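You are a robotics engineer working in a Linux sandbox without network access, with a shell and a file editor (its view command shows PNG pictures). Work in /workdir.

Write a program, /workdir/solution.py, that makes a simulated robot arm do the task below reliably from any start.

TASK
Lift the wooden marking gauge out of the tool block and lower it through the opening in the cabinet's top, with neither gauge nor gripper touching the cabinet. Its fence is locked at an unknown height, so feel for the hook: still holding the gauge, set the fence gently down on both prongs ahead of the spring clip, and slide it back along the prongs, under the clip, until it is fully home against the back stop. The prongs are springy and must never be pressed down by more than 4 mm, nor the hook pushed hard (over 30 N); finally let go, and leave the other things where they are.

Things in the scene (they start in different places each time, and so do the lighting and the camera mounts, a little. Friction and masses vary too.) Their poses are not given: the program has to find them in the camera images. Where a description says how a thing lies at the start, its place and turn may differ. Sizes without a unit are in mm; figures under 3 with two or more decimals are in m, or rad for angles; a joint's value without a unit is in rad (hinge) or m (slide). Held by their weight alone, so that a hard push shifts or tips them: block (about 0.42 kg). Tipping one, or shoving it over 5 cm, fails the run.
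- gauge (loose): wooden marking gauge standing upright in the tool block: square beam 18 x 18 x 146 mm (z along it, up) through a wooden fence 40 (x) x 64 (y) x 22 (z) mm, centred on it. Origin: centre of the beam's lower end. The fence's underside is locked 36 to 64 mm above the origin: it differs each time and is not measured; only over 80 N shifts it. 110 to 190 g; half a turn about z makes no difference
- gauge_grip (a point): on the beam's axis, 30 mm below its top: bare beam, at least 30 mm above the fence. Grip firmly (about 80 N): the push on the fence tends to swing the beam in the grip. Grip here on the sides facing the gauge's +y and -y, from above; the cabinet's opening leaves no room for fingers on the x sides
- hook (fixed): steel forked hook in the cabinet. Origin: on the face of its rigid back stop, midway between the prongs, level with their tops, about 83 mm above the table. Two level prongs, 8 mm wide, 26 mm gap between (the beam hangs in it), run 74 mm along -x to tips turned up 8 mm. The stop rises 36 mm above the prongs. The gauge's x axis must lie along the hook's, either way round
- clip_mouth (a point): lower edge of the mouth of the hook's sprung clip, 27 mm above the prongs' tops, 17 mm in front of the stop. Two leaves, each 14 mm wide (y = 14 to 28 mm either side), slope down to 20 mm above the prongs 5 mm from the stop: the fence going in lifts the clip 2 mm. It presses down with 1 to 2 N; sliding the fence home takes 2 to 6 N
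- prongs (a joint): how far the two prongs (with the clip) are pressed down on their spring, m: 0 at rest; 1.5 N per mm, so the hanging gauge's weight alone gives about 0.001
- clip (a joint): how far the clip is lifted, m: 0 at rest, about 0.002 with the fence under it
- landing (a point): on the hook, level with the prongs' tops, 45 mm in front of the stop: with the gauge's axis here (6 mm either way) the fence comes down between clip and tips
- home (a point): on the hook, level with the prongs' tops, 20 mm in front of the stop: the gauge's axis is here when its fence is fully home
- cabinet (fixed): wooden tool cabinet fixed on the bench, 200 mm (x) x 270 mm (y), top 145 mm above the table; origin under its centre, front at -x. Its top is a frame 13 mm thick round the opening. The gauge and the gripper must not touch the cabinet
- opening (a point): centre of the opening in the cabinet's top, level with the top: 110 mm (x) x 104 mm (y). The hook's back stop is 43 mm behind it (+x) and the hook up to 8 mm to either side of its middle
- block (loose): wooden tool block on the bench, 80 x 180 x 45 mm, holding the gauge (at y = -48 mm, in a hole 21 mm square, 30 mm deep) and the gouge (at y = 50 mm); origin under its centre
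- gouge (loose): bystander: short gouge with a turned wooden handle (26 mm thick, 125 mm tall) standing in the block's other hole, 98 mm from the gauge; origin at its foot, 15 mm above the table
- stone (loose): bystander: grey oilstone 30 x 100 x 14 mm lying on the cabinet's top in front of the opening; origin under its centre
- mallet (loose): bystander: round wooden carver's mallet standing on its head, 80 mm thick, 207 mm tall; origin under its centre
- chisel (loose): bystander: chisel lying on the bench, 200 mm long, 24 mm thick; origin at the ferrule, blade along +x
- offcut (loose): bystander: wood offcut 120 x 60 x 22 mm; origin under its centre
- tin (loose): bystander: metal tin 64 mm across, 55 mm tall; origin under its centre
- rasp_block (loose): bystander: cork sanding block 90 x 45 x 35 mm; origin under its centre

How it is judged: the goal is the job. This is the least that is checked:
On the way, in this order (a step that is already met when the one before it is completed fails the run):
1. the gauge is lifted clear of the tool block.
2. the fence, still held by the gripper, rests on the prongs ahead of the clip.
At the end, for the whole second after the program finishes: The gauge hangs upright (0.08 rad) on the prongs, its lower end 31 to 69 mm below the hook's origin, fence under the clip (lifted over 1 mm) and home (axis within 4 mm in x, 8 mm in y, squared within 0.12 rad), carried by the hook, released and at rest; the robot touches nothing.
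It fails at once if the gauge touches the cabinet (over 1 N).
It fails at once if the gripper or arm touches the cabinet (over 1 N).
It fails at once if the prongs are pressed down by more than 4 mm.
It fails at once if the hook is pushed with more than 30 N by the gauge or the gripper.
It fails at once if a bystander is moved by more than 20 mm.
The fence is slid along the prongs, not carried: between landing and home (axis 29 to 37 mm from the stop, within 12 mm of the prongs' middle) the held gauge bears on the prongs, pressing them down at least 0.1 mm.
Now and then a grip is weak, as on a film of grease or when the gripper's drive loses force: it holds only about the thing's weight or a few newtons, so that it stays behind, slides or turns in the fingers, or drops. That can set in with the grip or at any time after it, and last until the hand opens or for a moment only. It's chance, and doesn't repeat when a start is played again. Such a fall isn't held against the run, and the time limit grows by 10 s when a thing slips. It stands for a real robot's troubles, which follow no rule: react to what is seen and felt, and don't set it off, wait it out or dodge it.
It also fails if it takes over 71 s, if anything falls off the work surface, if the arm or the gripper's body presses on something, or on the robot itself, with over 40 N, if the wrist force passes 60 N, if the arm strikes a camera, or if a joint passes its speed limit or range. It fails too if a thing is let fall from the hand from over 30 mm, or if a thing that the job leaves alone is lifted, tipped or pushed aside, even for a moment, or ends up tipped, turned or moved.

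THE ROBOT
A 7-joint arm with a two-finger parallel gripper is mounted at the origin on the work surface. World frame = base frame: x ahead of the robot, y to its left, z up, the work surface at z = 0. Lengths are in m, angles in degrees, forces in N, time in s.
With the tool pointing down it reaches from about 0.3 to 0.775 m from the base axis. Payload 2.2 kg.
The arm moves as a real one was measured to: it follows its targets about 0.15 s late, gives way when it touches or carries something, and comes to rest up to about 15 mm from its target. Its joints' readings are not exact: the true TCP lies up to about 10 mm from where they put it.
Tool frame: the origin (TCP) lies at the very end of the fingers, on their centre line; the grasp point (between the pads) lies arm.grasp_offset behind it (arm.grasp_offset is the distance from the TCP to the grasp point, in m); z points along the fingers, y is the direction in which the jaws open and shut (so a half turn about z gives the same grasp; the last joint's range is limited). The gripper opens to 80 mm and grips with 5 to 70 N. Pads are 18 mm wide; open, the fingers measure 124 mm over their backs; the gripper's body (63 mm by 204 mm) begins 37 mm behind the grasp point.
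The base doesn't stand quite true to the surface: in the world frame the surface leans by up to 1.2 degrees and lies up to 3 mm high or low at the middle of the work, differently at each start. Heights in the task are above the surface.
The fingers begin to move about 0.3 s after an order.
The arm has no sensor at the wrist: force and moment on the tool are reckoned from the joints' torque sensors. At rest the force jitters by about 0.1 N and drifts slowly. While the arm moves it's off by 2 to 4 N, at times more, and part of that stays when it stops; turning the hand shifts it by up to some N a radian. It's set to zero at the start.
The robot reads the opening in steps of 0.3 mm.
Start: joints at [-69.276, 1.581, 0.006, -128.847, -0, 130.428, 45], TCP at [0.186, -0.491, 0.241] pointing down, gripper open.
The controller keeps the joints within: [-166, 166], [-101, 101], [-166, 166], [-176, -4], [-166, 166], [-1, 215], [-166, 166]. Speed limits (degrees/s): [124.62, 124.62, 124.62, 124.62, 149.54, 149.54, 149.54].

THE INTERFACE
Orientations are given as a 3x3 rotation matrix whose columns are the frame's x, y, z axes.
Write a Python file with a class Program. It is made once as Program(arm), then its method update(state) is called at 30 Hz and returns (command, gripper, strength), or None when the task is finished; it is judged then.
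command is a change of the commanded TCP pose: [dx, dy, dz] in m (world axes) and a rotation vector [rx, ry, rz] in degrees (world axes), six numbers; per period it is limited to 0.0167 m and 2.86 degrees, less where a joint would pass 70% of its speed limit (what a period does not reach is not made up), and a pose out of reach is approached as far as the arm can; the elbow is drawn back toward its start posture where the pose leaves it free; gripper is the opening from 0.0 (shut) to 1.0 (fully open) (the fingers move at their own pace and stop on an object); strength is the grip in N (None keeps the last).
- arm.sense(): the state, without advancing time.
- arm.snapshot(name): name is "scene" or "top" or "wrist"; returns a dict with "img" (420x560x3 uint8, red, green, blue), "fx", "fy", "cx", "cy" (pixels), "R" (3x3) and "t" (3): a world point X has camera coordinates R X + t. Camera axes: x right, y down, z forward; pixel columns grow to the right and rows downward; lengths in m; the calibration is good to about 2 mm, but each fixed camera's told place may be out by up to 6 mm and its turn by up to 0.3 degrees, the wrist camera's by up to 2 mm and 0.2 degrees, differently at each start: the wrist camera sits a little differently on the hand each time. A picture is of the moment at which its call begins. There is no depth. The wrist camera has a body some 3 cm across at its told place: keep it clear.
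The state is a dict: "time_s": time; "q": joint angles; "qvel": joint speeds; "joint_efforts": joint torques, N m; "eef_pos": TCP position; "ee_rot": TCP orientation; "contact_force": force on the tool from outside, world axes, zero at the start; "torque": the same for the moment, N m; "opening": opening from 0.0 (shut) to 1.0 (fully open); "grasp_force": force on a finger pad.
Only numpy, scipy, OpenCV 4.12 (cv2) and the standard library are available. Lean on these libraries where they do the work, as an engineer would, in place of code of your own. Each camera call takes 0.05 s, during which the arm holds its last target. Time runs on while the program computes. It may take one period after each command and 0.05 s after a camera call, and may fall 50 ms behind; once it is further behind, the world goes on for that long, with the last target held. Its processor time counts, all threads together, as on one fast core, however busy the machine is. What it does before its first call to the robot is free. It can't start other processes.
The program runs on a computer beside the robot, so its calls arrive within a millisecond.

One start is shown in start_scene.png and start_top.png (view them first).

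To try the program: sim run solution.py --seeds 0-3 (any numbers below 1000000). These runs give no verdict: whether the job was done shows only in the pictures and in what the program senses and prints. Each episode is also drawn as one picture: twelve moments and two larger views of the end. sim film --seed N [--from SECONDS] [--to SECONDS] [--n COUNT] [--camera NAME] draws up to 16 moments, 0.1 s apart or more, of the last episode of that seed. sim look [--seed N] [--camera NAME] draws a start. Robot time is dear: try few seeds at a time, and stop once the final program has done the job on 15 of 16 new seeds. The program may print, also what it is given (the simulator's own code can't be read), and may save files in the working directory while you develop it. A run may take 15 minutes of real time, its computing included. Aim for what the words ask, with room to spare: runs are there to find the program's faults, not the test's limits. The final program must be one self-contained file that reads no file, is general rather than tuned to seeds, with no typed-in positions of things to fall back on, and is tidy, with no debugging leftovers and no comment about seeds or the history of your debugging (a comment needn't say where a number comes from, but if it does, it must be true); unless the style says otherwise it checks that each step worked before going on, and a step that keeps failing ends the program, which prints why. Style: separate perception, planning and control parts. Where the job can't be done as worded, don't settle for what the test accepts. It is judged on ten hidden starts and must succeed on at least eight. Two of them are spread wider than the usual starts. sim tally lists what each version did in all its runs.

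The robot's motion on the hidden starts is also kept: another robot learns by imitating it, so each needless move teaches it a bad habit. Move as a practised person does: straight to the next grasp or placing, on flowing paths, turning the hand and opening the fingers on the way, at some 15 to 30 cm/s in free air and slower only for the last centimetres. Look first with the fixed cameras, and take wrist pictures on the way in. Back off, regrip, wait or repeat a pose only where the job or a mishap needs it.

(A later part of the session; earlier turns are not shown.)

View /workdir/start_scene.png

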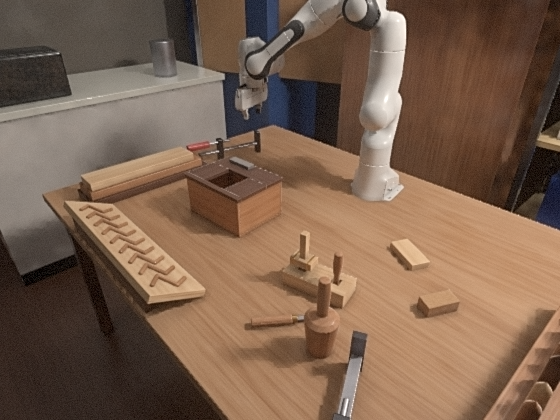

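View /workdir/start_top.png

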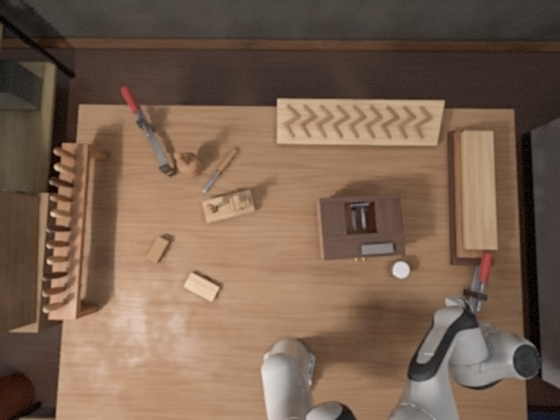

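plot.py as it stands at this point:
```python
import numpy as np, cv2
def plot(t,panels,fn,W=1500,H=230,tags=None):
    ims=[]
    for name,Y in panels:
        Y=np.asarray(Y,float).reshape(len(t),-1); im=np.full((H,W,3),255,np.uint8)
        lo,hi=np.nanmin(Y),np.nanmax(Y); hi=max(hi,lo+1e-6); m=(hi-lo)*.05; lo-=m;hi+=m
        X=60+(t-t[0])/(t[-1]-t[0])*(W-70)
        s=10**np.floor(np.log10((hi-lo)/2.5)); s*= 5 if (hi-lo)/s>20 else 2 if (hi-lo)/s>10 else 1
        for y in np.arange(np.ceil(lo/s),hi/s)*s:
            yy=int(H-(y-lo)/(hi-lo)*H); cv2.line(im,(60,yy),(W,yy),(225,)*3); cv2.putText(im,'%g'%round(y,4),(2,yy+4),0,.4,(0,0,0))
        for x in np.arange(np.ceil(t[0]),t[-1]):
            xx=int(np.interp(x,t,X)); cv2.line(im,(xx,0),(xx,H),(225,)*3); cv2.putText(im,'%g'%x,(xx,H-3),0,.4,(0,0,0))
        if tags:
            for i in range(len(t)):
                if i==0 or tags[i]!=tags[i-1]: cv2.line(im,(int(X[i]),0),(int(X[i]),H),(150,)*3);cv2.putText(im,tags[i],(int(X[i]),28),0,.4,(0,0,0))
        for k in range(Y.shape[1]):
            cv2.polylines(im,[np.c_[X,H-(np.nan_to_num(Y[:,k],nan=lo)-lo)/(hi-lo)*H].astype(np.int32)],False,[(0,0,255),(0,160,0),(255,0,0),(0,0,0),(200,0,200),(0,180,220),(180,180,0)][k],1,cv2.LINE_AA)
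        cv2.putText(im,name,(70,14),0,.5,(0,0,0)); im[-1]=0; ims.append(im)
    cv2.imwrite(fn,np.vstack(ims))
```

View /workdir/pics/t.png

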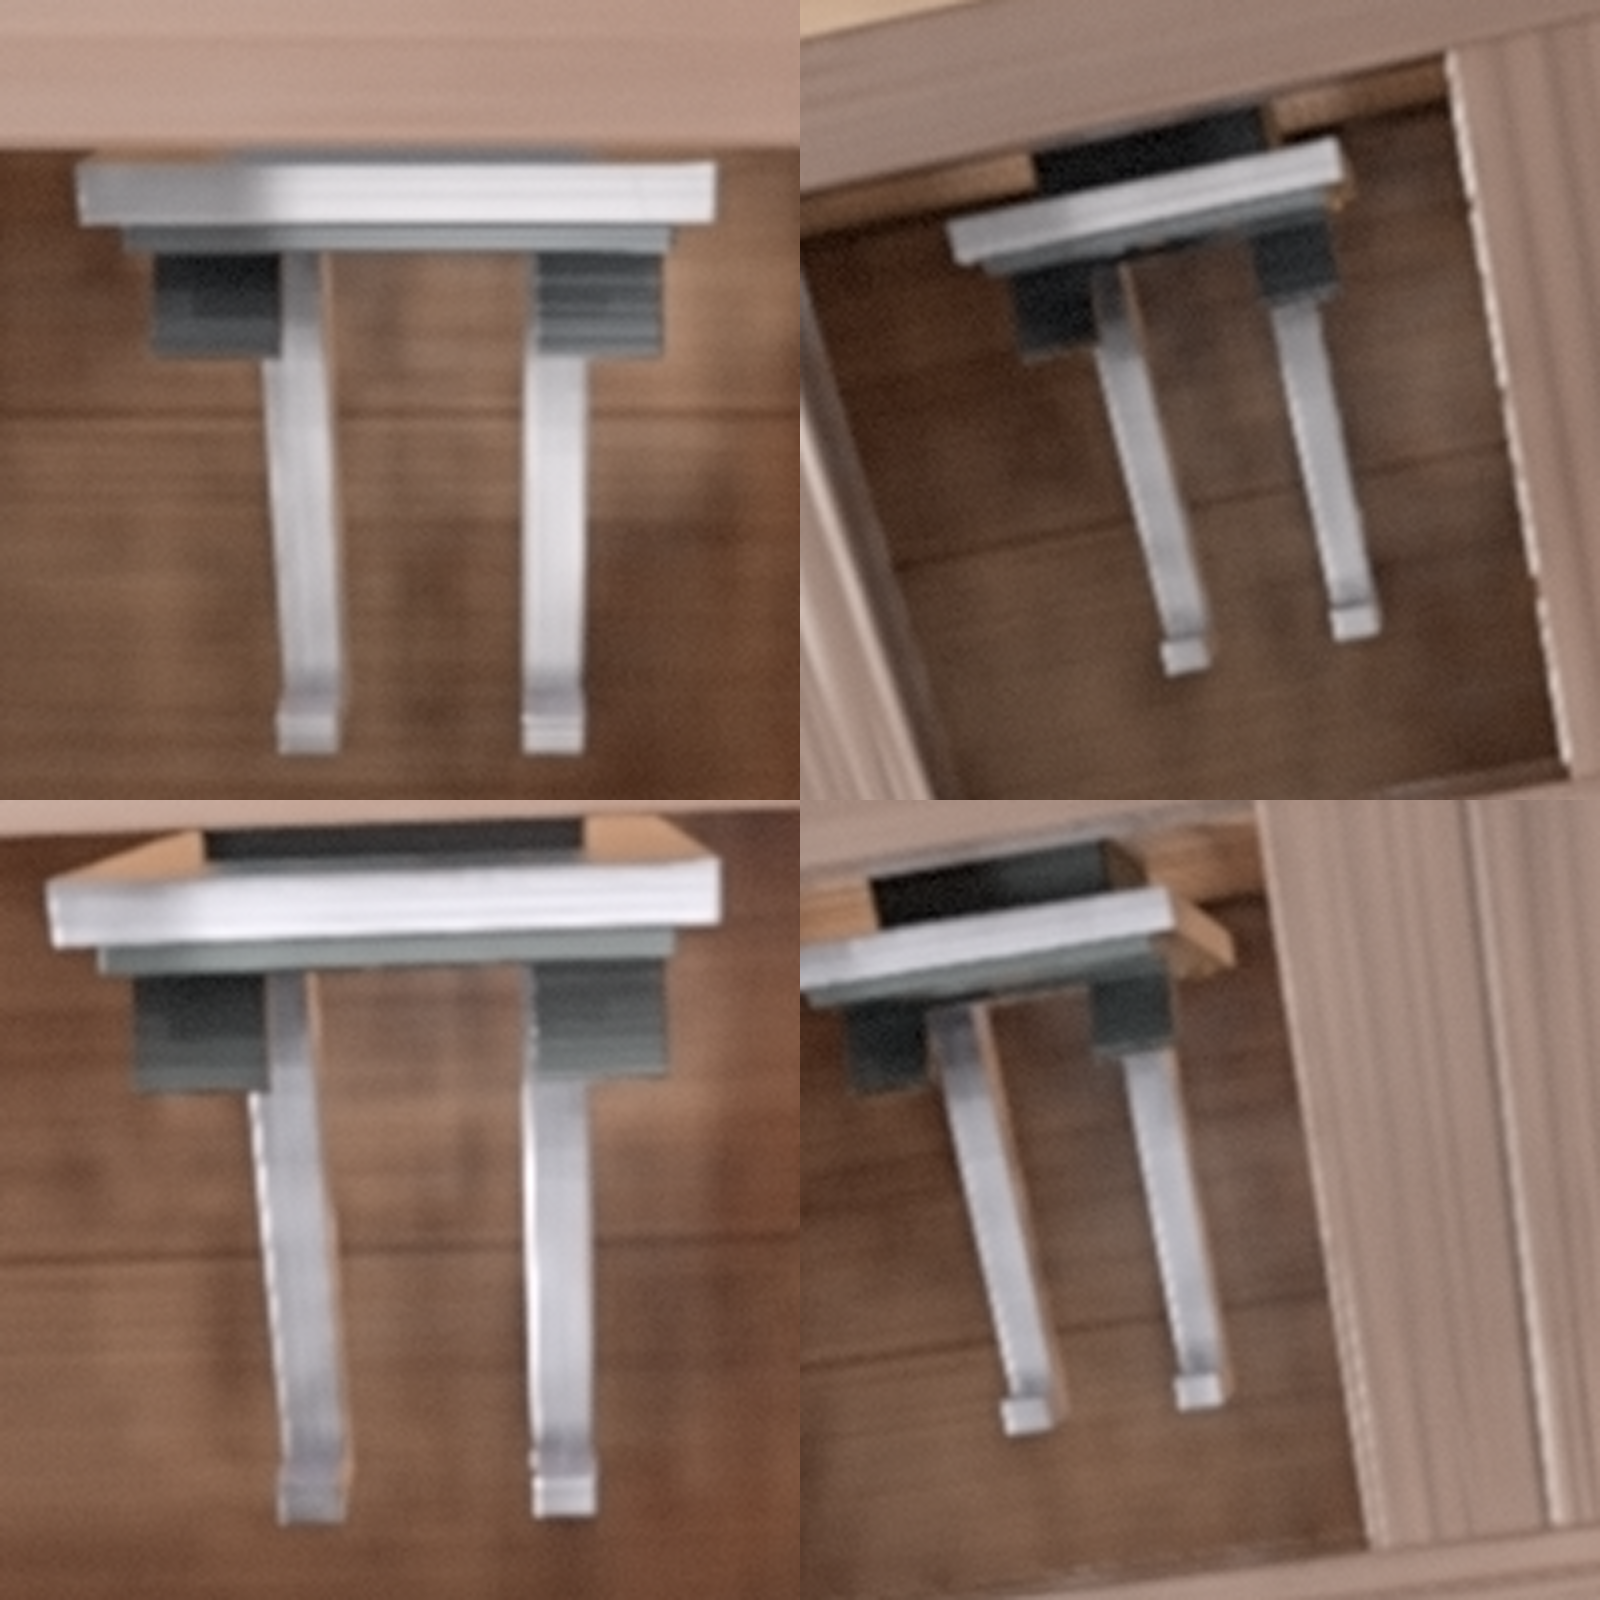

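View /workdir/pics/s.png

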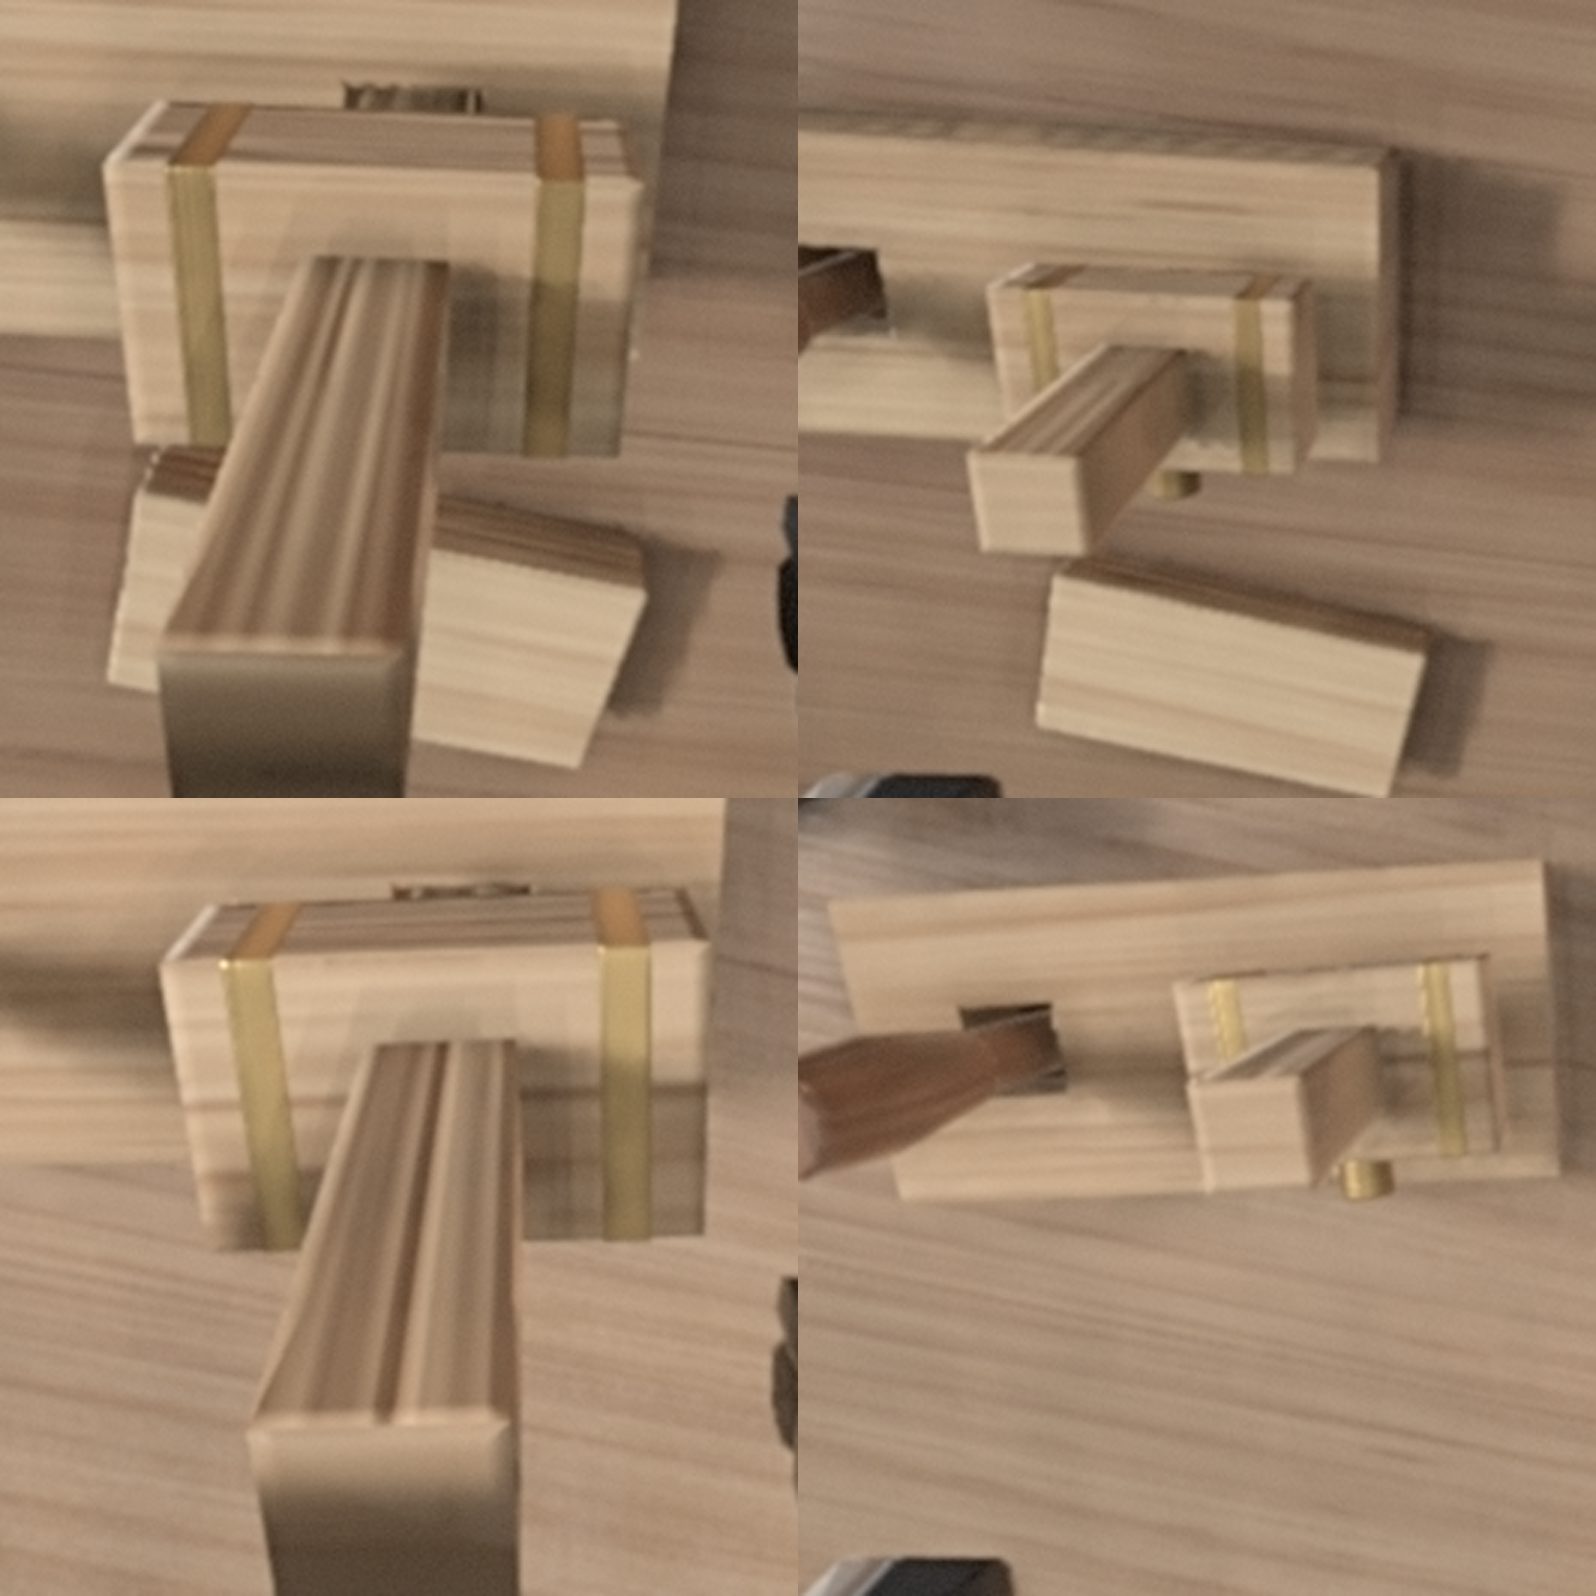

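```bash
cd /workdir; cat > kin.py <<'E'
import numpy as np
DH=[(0,.333,0),(0,0,-90),(0,.316,90),(.0825,0,90),(-.0825,.384,-90),(0,0,90),(.088,0,90)]
def fk(q):
    T=np.eye(4);Z=[];O=[]
    for (a,d,al),t in zip(DH,np.radians(q)):
        ca,sa,c,s=np.cos(np.radians(al)),np.sin(np.radians(al)),np.cos(t),np.sin(t)
        T=T@np.array([[c,-s,0,a],[s*ca,c*ca,-sa,-sa*d],[s*sa,c*sa,ca,ca*d],[0,0,0,1]]);Z.append(T[:3,2]);O.append(T[:3,3])
    return T,np.array(Z),np.array(O)
def jac(q,p):
    T,Z,O=fk(q); return np.vstack([np.cross(Z,p-O).T,Z.T])
E
cat > v5.py <<'E'
import pickle
from plot import *
from kin import *
from scipy.spatial.transform import Rotation as Rot
np.set_printoptions(precision=4,suppress=True)
log,pics,info=pickle.load(open('data/ex_528.pkl','rb'))
A=lambda k:np.array([l[k] for l in log]); t=A('time_s')
T=fk(log[0]['q'])[0]; print(T[:3,:3].T@(log[0]['eef_pos']-T[:3,3]))
print(np.unique(np.round(np.diff(t),3)))
E=[]
for l in log:
    e=np.r_[l['cmd']-l['eef_pos'],Rot.from_matrix(l['cR']@l['ee_rot'].T).as_rotvec()]
    E.append(np.degrees(np.linalg.pinv(jac(l['q'],l['eef_pos']))@e))
E=np.array(E);V=A('qvel')
plot(t,[('j%d'%(j+1),np.c_[np.clip(E[:,j]-.17*V[:,j],-2,2),np.clip(V[:,j]/5,-1,1)]) for j in range(7)],'pics/p0.png',tags=list(A('tag')),H=200)
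for j in (1,3,5):
    m=abs(V[:,j])>.3; a=np.gradient(V[:,j],t)
    X=np.c_[np.sign(V[m,j]),V[m,j],a[m],np.ones(m.sum())]; c=np.linalg.lstsq(X,E[m,j],rcond=None)[0]; print(j+1,c,np.std(X@c-E[m,j]))
for j in (0,2,4,6):
    m=abs(V[:,j])>.1
    X=np.c_[np.sign(V[m,j]),V[m,j],np.ones(m.sum())]; c=np.linalg.lstsq(X,E[m,j],rcond=None)[0]; print(j+1,c,np.std(X@c-E[m,j]))
print(A('q')[::60])
for tag,st,v in pics: print(tag, st['ee_rot'].T@(-v['R'].T@v['t']-st['eef_pos']))
E
python3 v5.py
```

View /workdir/pics/p0.png

```text
[-0.     -0.      0.2192]
[0.033 0.083 0.133]
2 [ 0.6502  0.2258  0.0226 -0.5181] 0.5731362729649917
4 [ 0.5662  0.2767  0.0198 -0.0525] 0.5473700596378817
6 [ 1.8551  0.1737  0.0178 -0.3128] 0.6172425239389453
1 [-0.1527  0.1353 -0.1527] 0.4348823527426831
3 [0.3687 0.1096 0.8125] 0.32653087700995487
5 [ 0.611   0.2231 -0.1246] 0.2517874588045783
7 [1.2331 0.1729 0.2059] 0.7137732866403815
[[ -69.2763    1.8369    0.0057 -128.8096    0.0001  130.4257   45.0002]
 [ -47.0344    8.6677   14.4889 -113.285    -1.7404  123.6579   20.0961]
 [ -38.6087   13.3746    8.6626 -107.7844   -2.4994  121.2078   14.8658]
 [ -34.6967   17.8723    4.4764 -110.4149   -2.4294  127.2938   14.6246]
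 [ -32.9883   19.4832    2.6304 -111.2343   -1.8199  129.7634   14.2195]
 [ -32.2326   20.0974    1.82   -111.4798   -1.491   130.644    14.0025]
 [ -31.8987   20.6554    1.4602 -111.6744   -1.342   131.4083   13.9038]
 [ -30.8455   22.6385    1.434  -108.9712   -1.1674  131.7557   13.8961]
 [ -30.6672   15.074     0.3192 -107.9697   -1.0446  123.9504   13.7828]
 [   5.507   -13.1127   26.5584 -143.73      7.07    131.4385   64.4503]
 [  20.0574   -3.0023   15.0159 -143.6328    2.2526  139.5711   71.3606]
 [  27.3172    4.0823    7.6345 -145.0119    0.0822  148.0605   72.9328]]
cab [ 0.0746  0.0151 -0.0942]
cab [ 0.0746  0.0151 -0.0942]
cab [ 0.0746  0.0151 -0.0942]
cab2 [ 0.0746  0.0151 -0.0942]
slow2 [ 0.0746  0.0151 -0.0942]
g [ 0.0746  0.0151 -0.0942]
g [ 0.0746  0.0151 -0.0942]
g [ 0.0746  0.0151 -0.0942]
g2 [ 0.0746  0.0151 -0.0942]
g3 [ 0.0746  0.0151 -0.0942]
```

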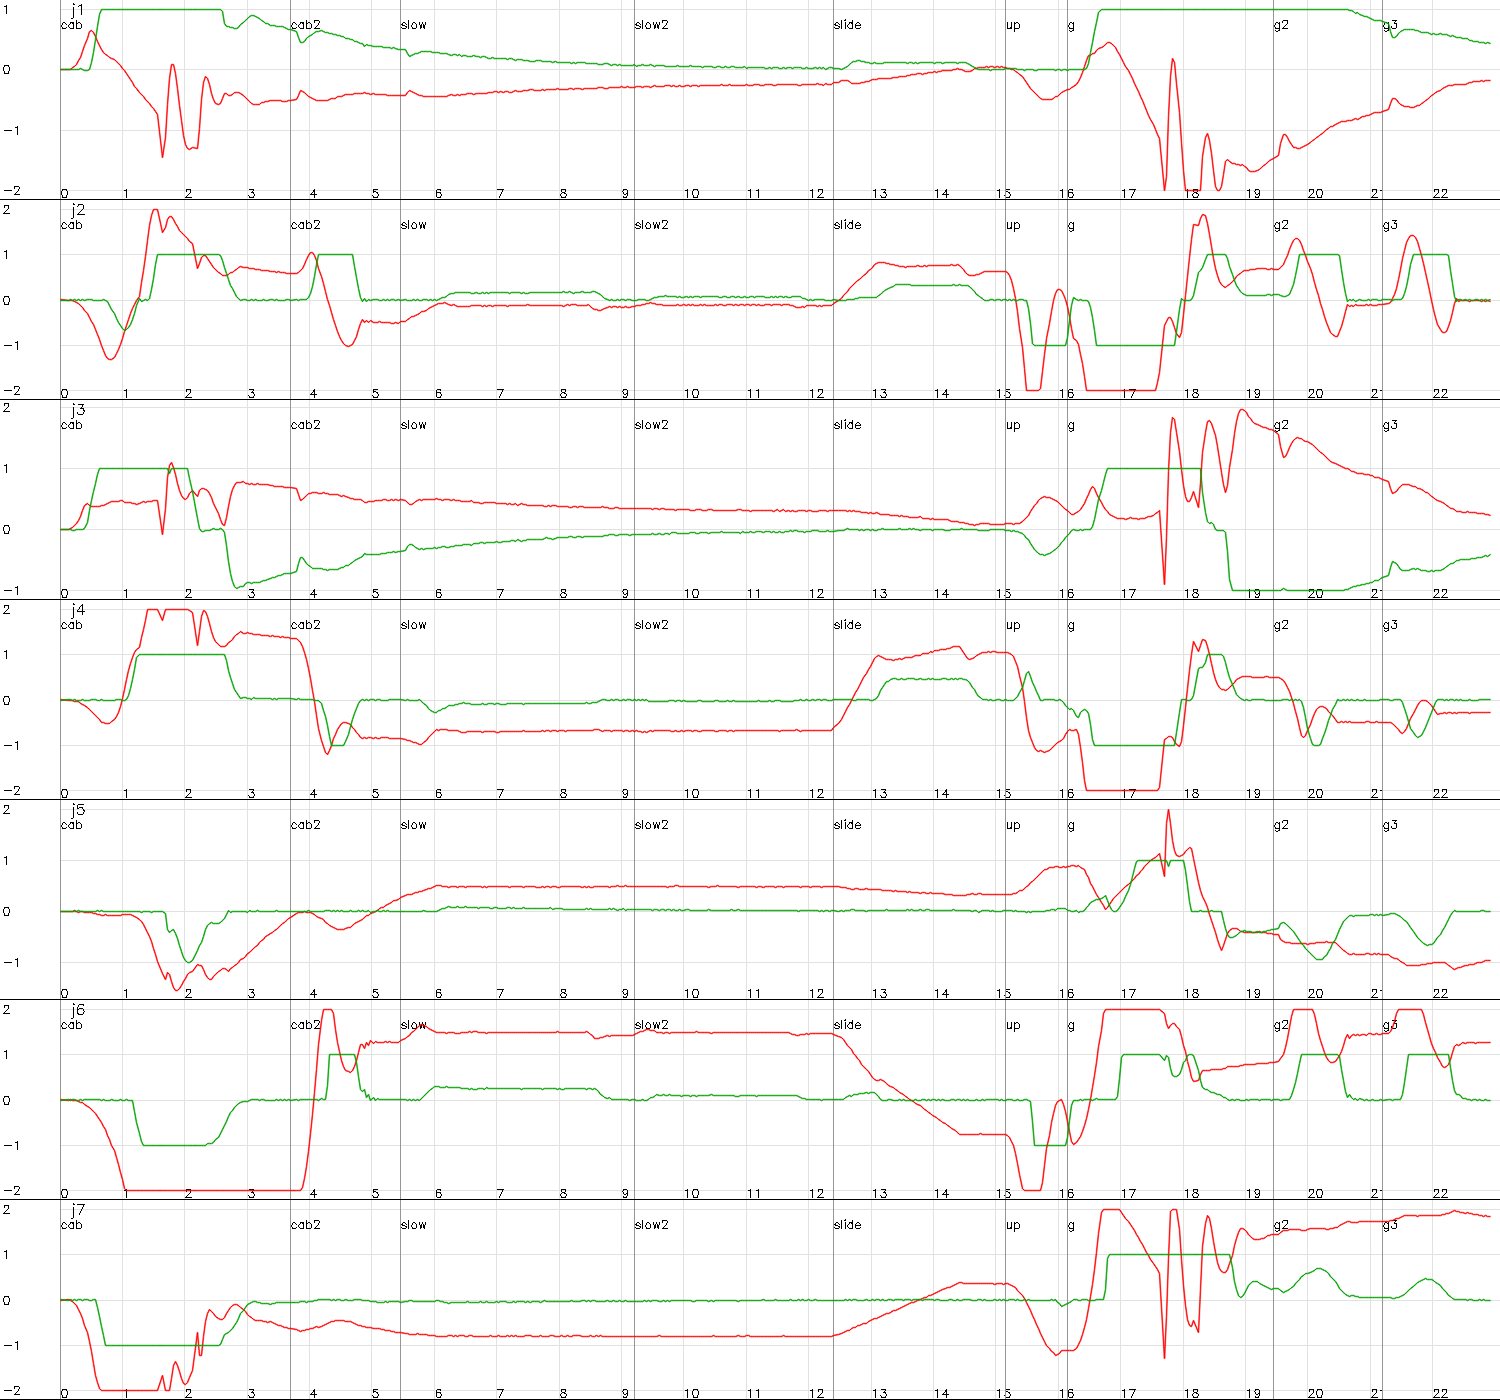

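```bash
cd /workdir; cat > v6.py <<'E'
import pickle
from plot import *
from kin import *
from scipy.spatial.transform import Rotation as Rot
from scipy.optimize import least_squares
np.set_printoptions(precision=3,suppress=True,linewidth=150)
Kq=np.array([40,30,50,25,35,25,10.]);Dq=np.array([4,6,5,5,3,2,1.])
for k,f in enumerate(('528','600')):
  log,pics,info=pickle.load(open('data/ex_%s.pkl'%f,'rb'))
  A=lambda k:np.array([l[k] for l in log]); t=A('time_s')
  J=np.array([jac(l['q'],l['eef_pos']) for l in log]); Jf=np.array([jac(l['q'],fk(l['q'])[0][:3,3]+fk(l['q'])[0][:3,2]*.107) for l in log])
  E=np.array([np.linalg.pinv(j)@np.r_[l['cmd']-l['eef_pos'],Rot.from_matrix(l['cR']@l['ee_rot'].T).as_rotvec()] for j,l in zip(J,log)])
  V=np.radians(A('qvel'))
  P=[]
  for nm,JJ,kx in (('tcp750',J,750),('tcp400',J,400),('fl750',Jf,750),('fl400',Jf,400)):
    K=np.diag(Kq)+JJ.transpose(0,2,1)@np.diag([kx]*3+[15]*3)@JJ
    tau=np.einsum('nij,nj->ni',K,E-.17*V); P.append(tau)
  P=np.array(P)
  plot(t,[('j%d'%(j+1),np.c_[np.clip(P[:,:,j].T,-2.5,2.5),np.clip(V[:,j]*60,-.3,.3)]) for j in range(7)],'pics/p%d.png'%k,tags=list(A('tag')),H=200)
E
python3 v6.py
```

View /workdir/pics/p0.png

View /workdir/pics/p1.png

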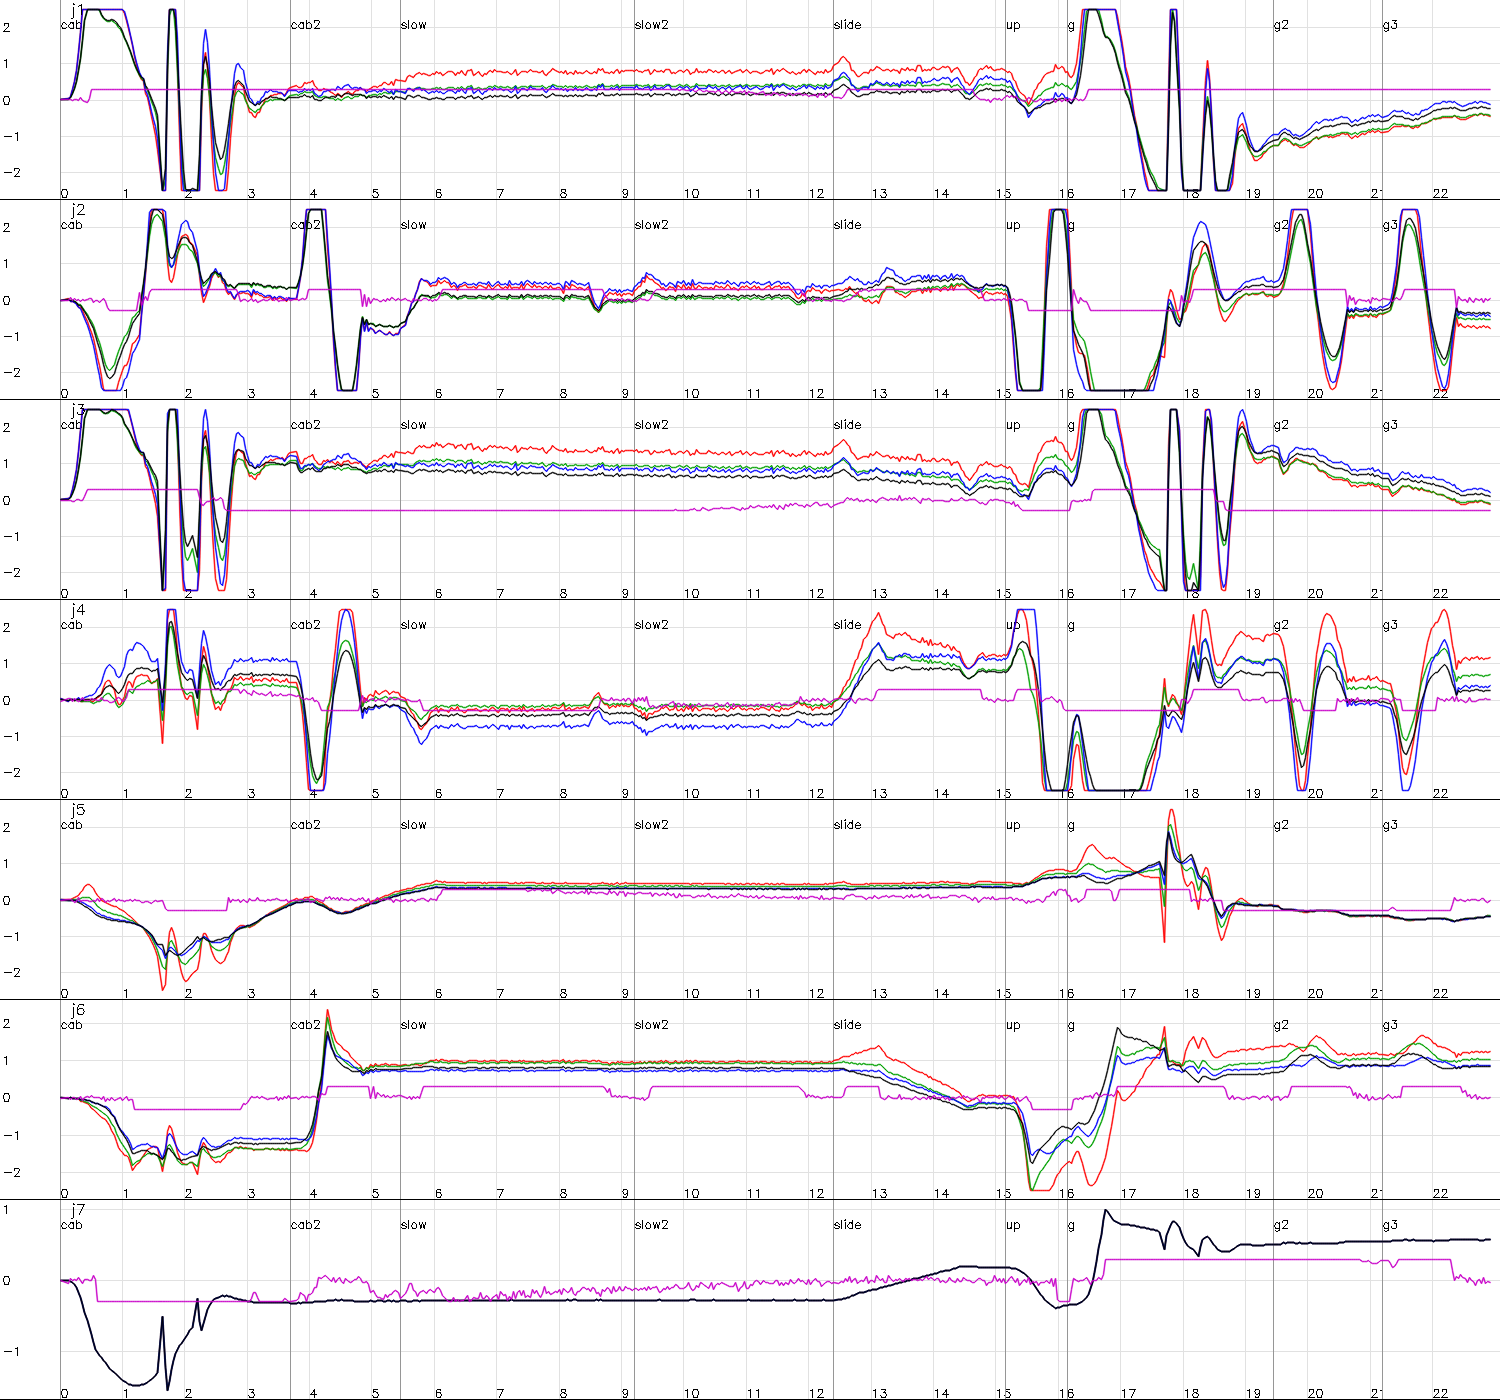

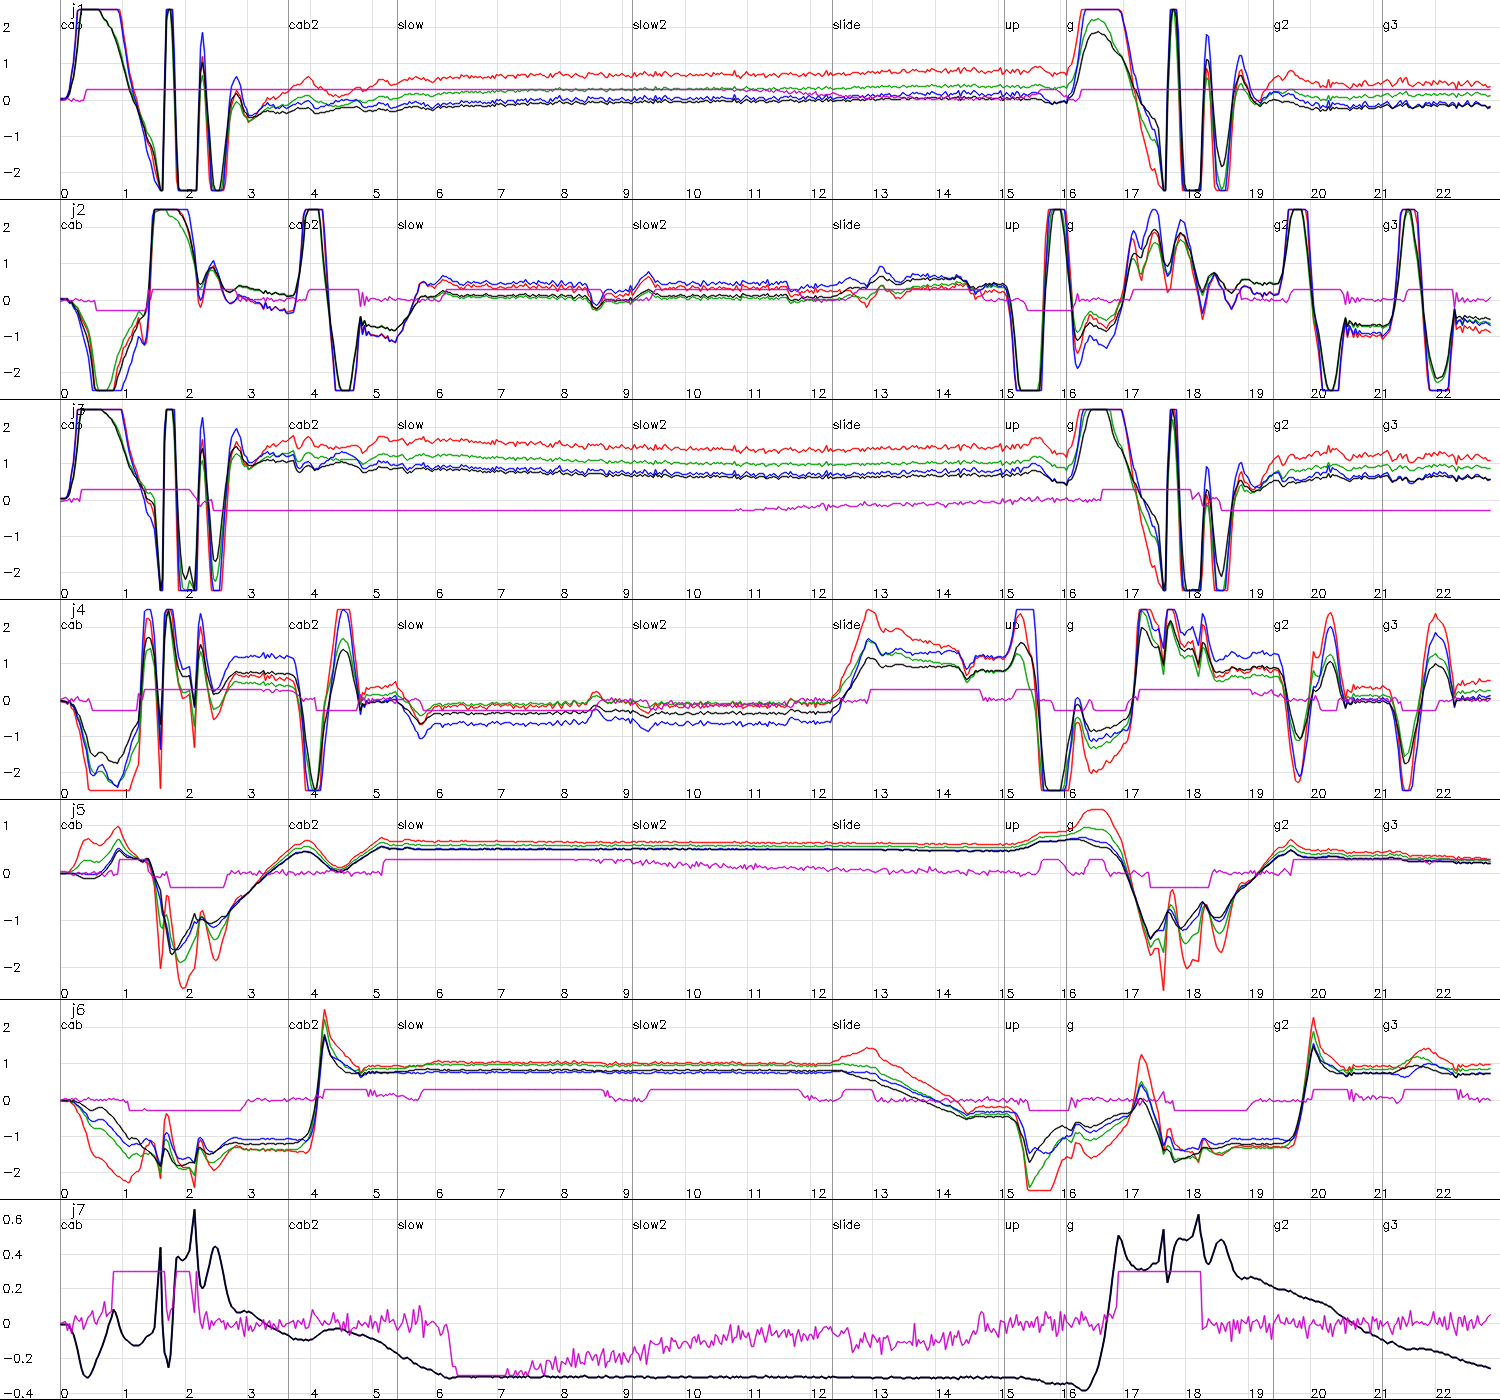

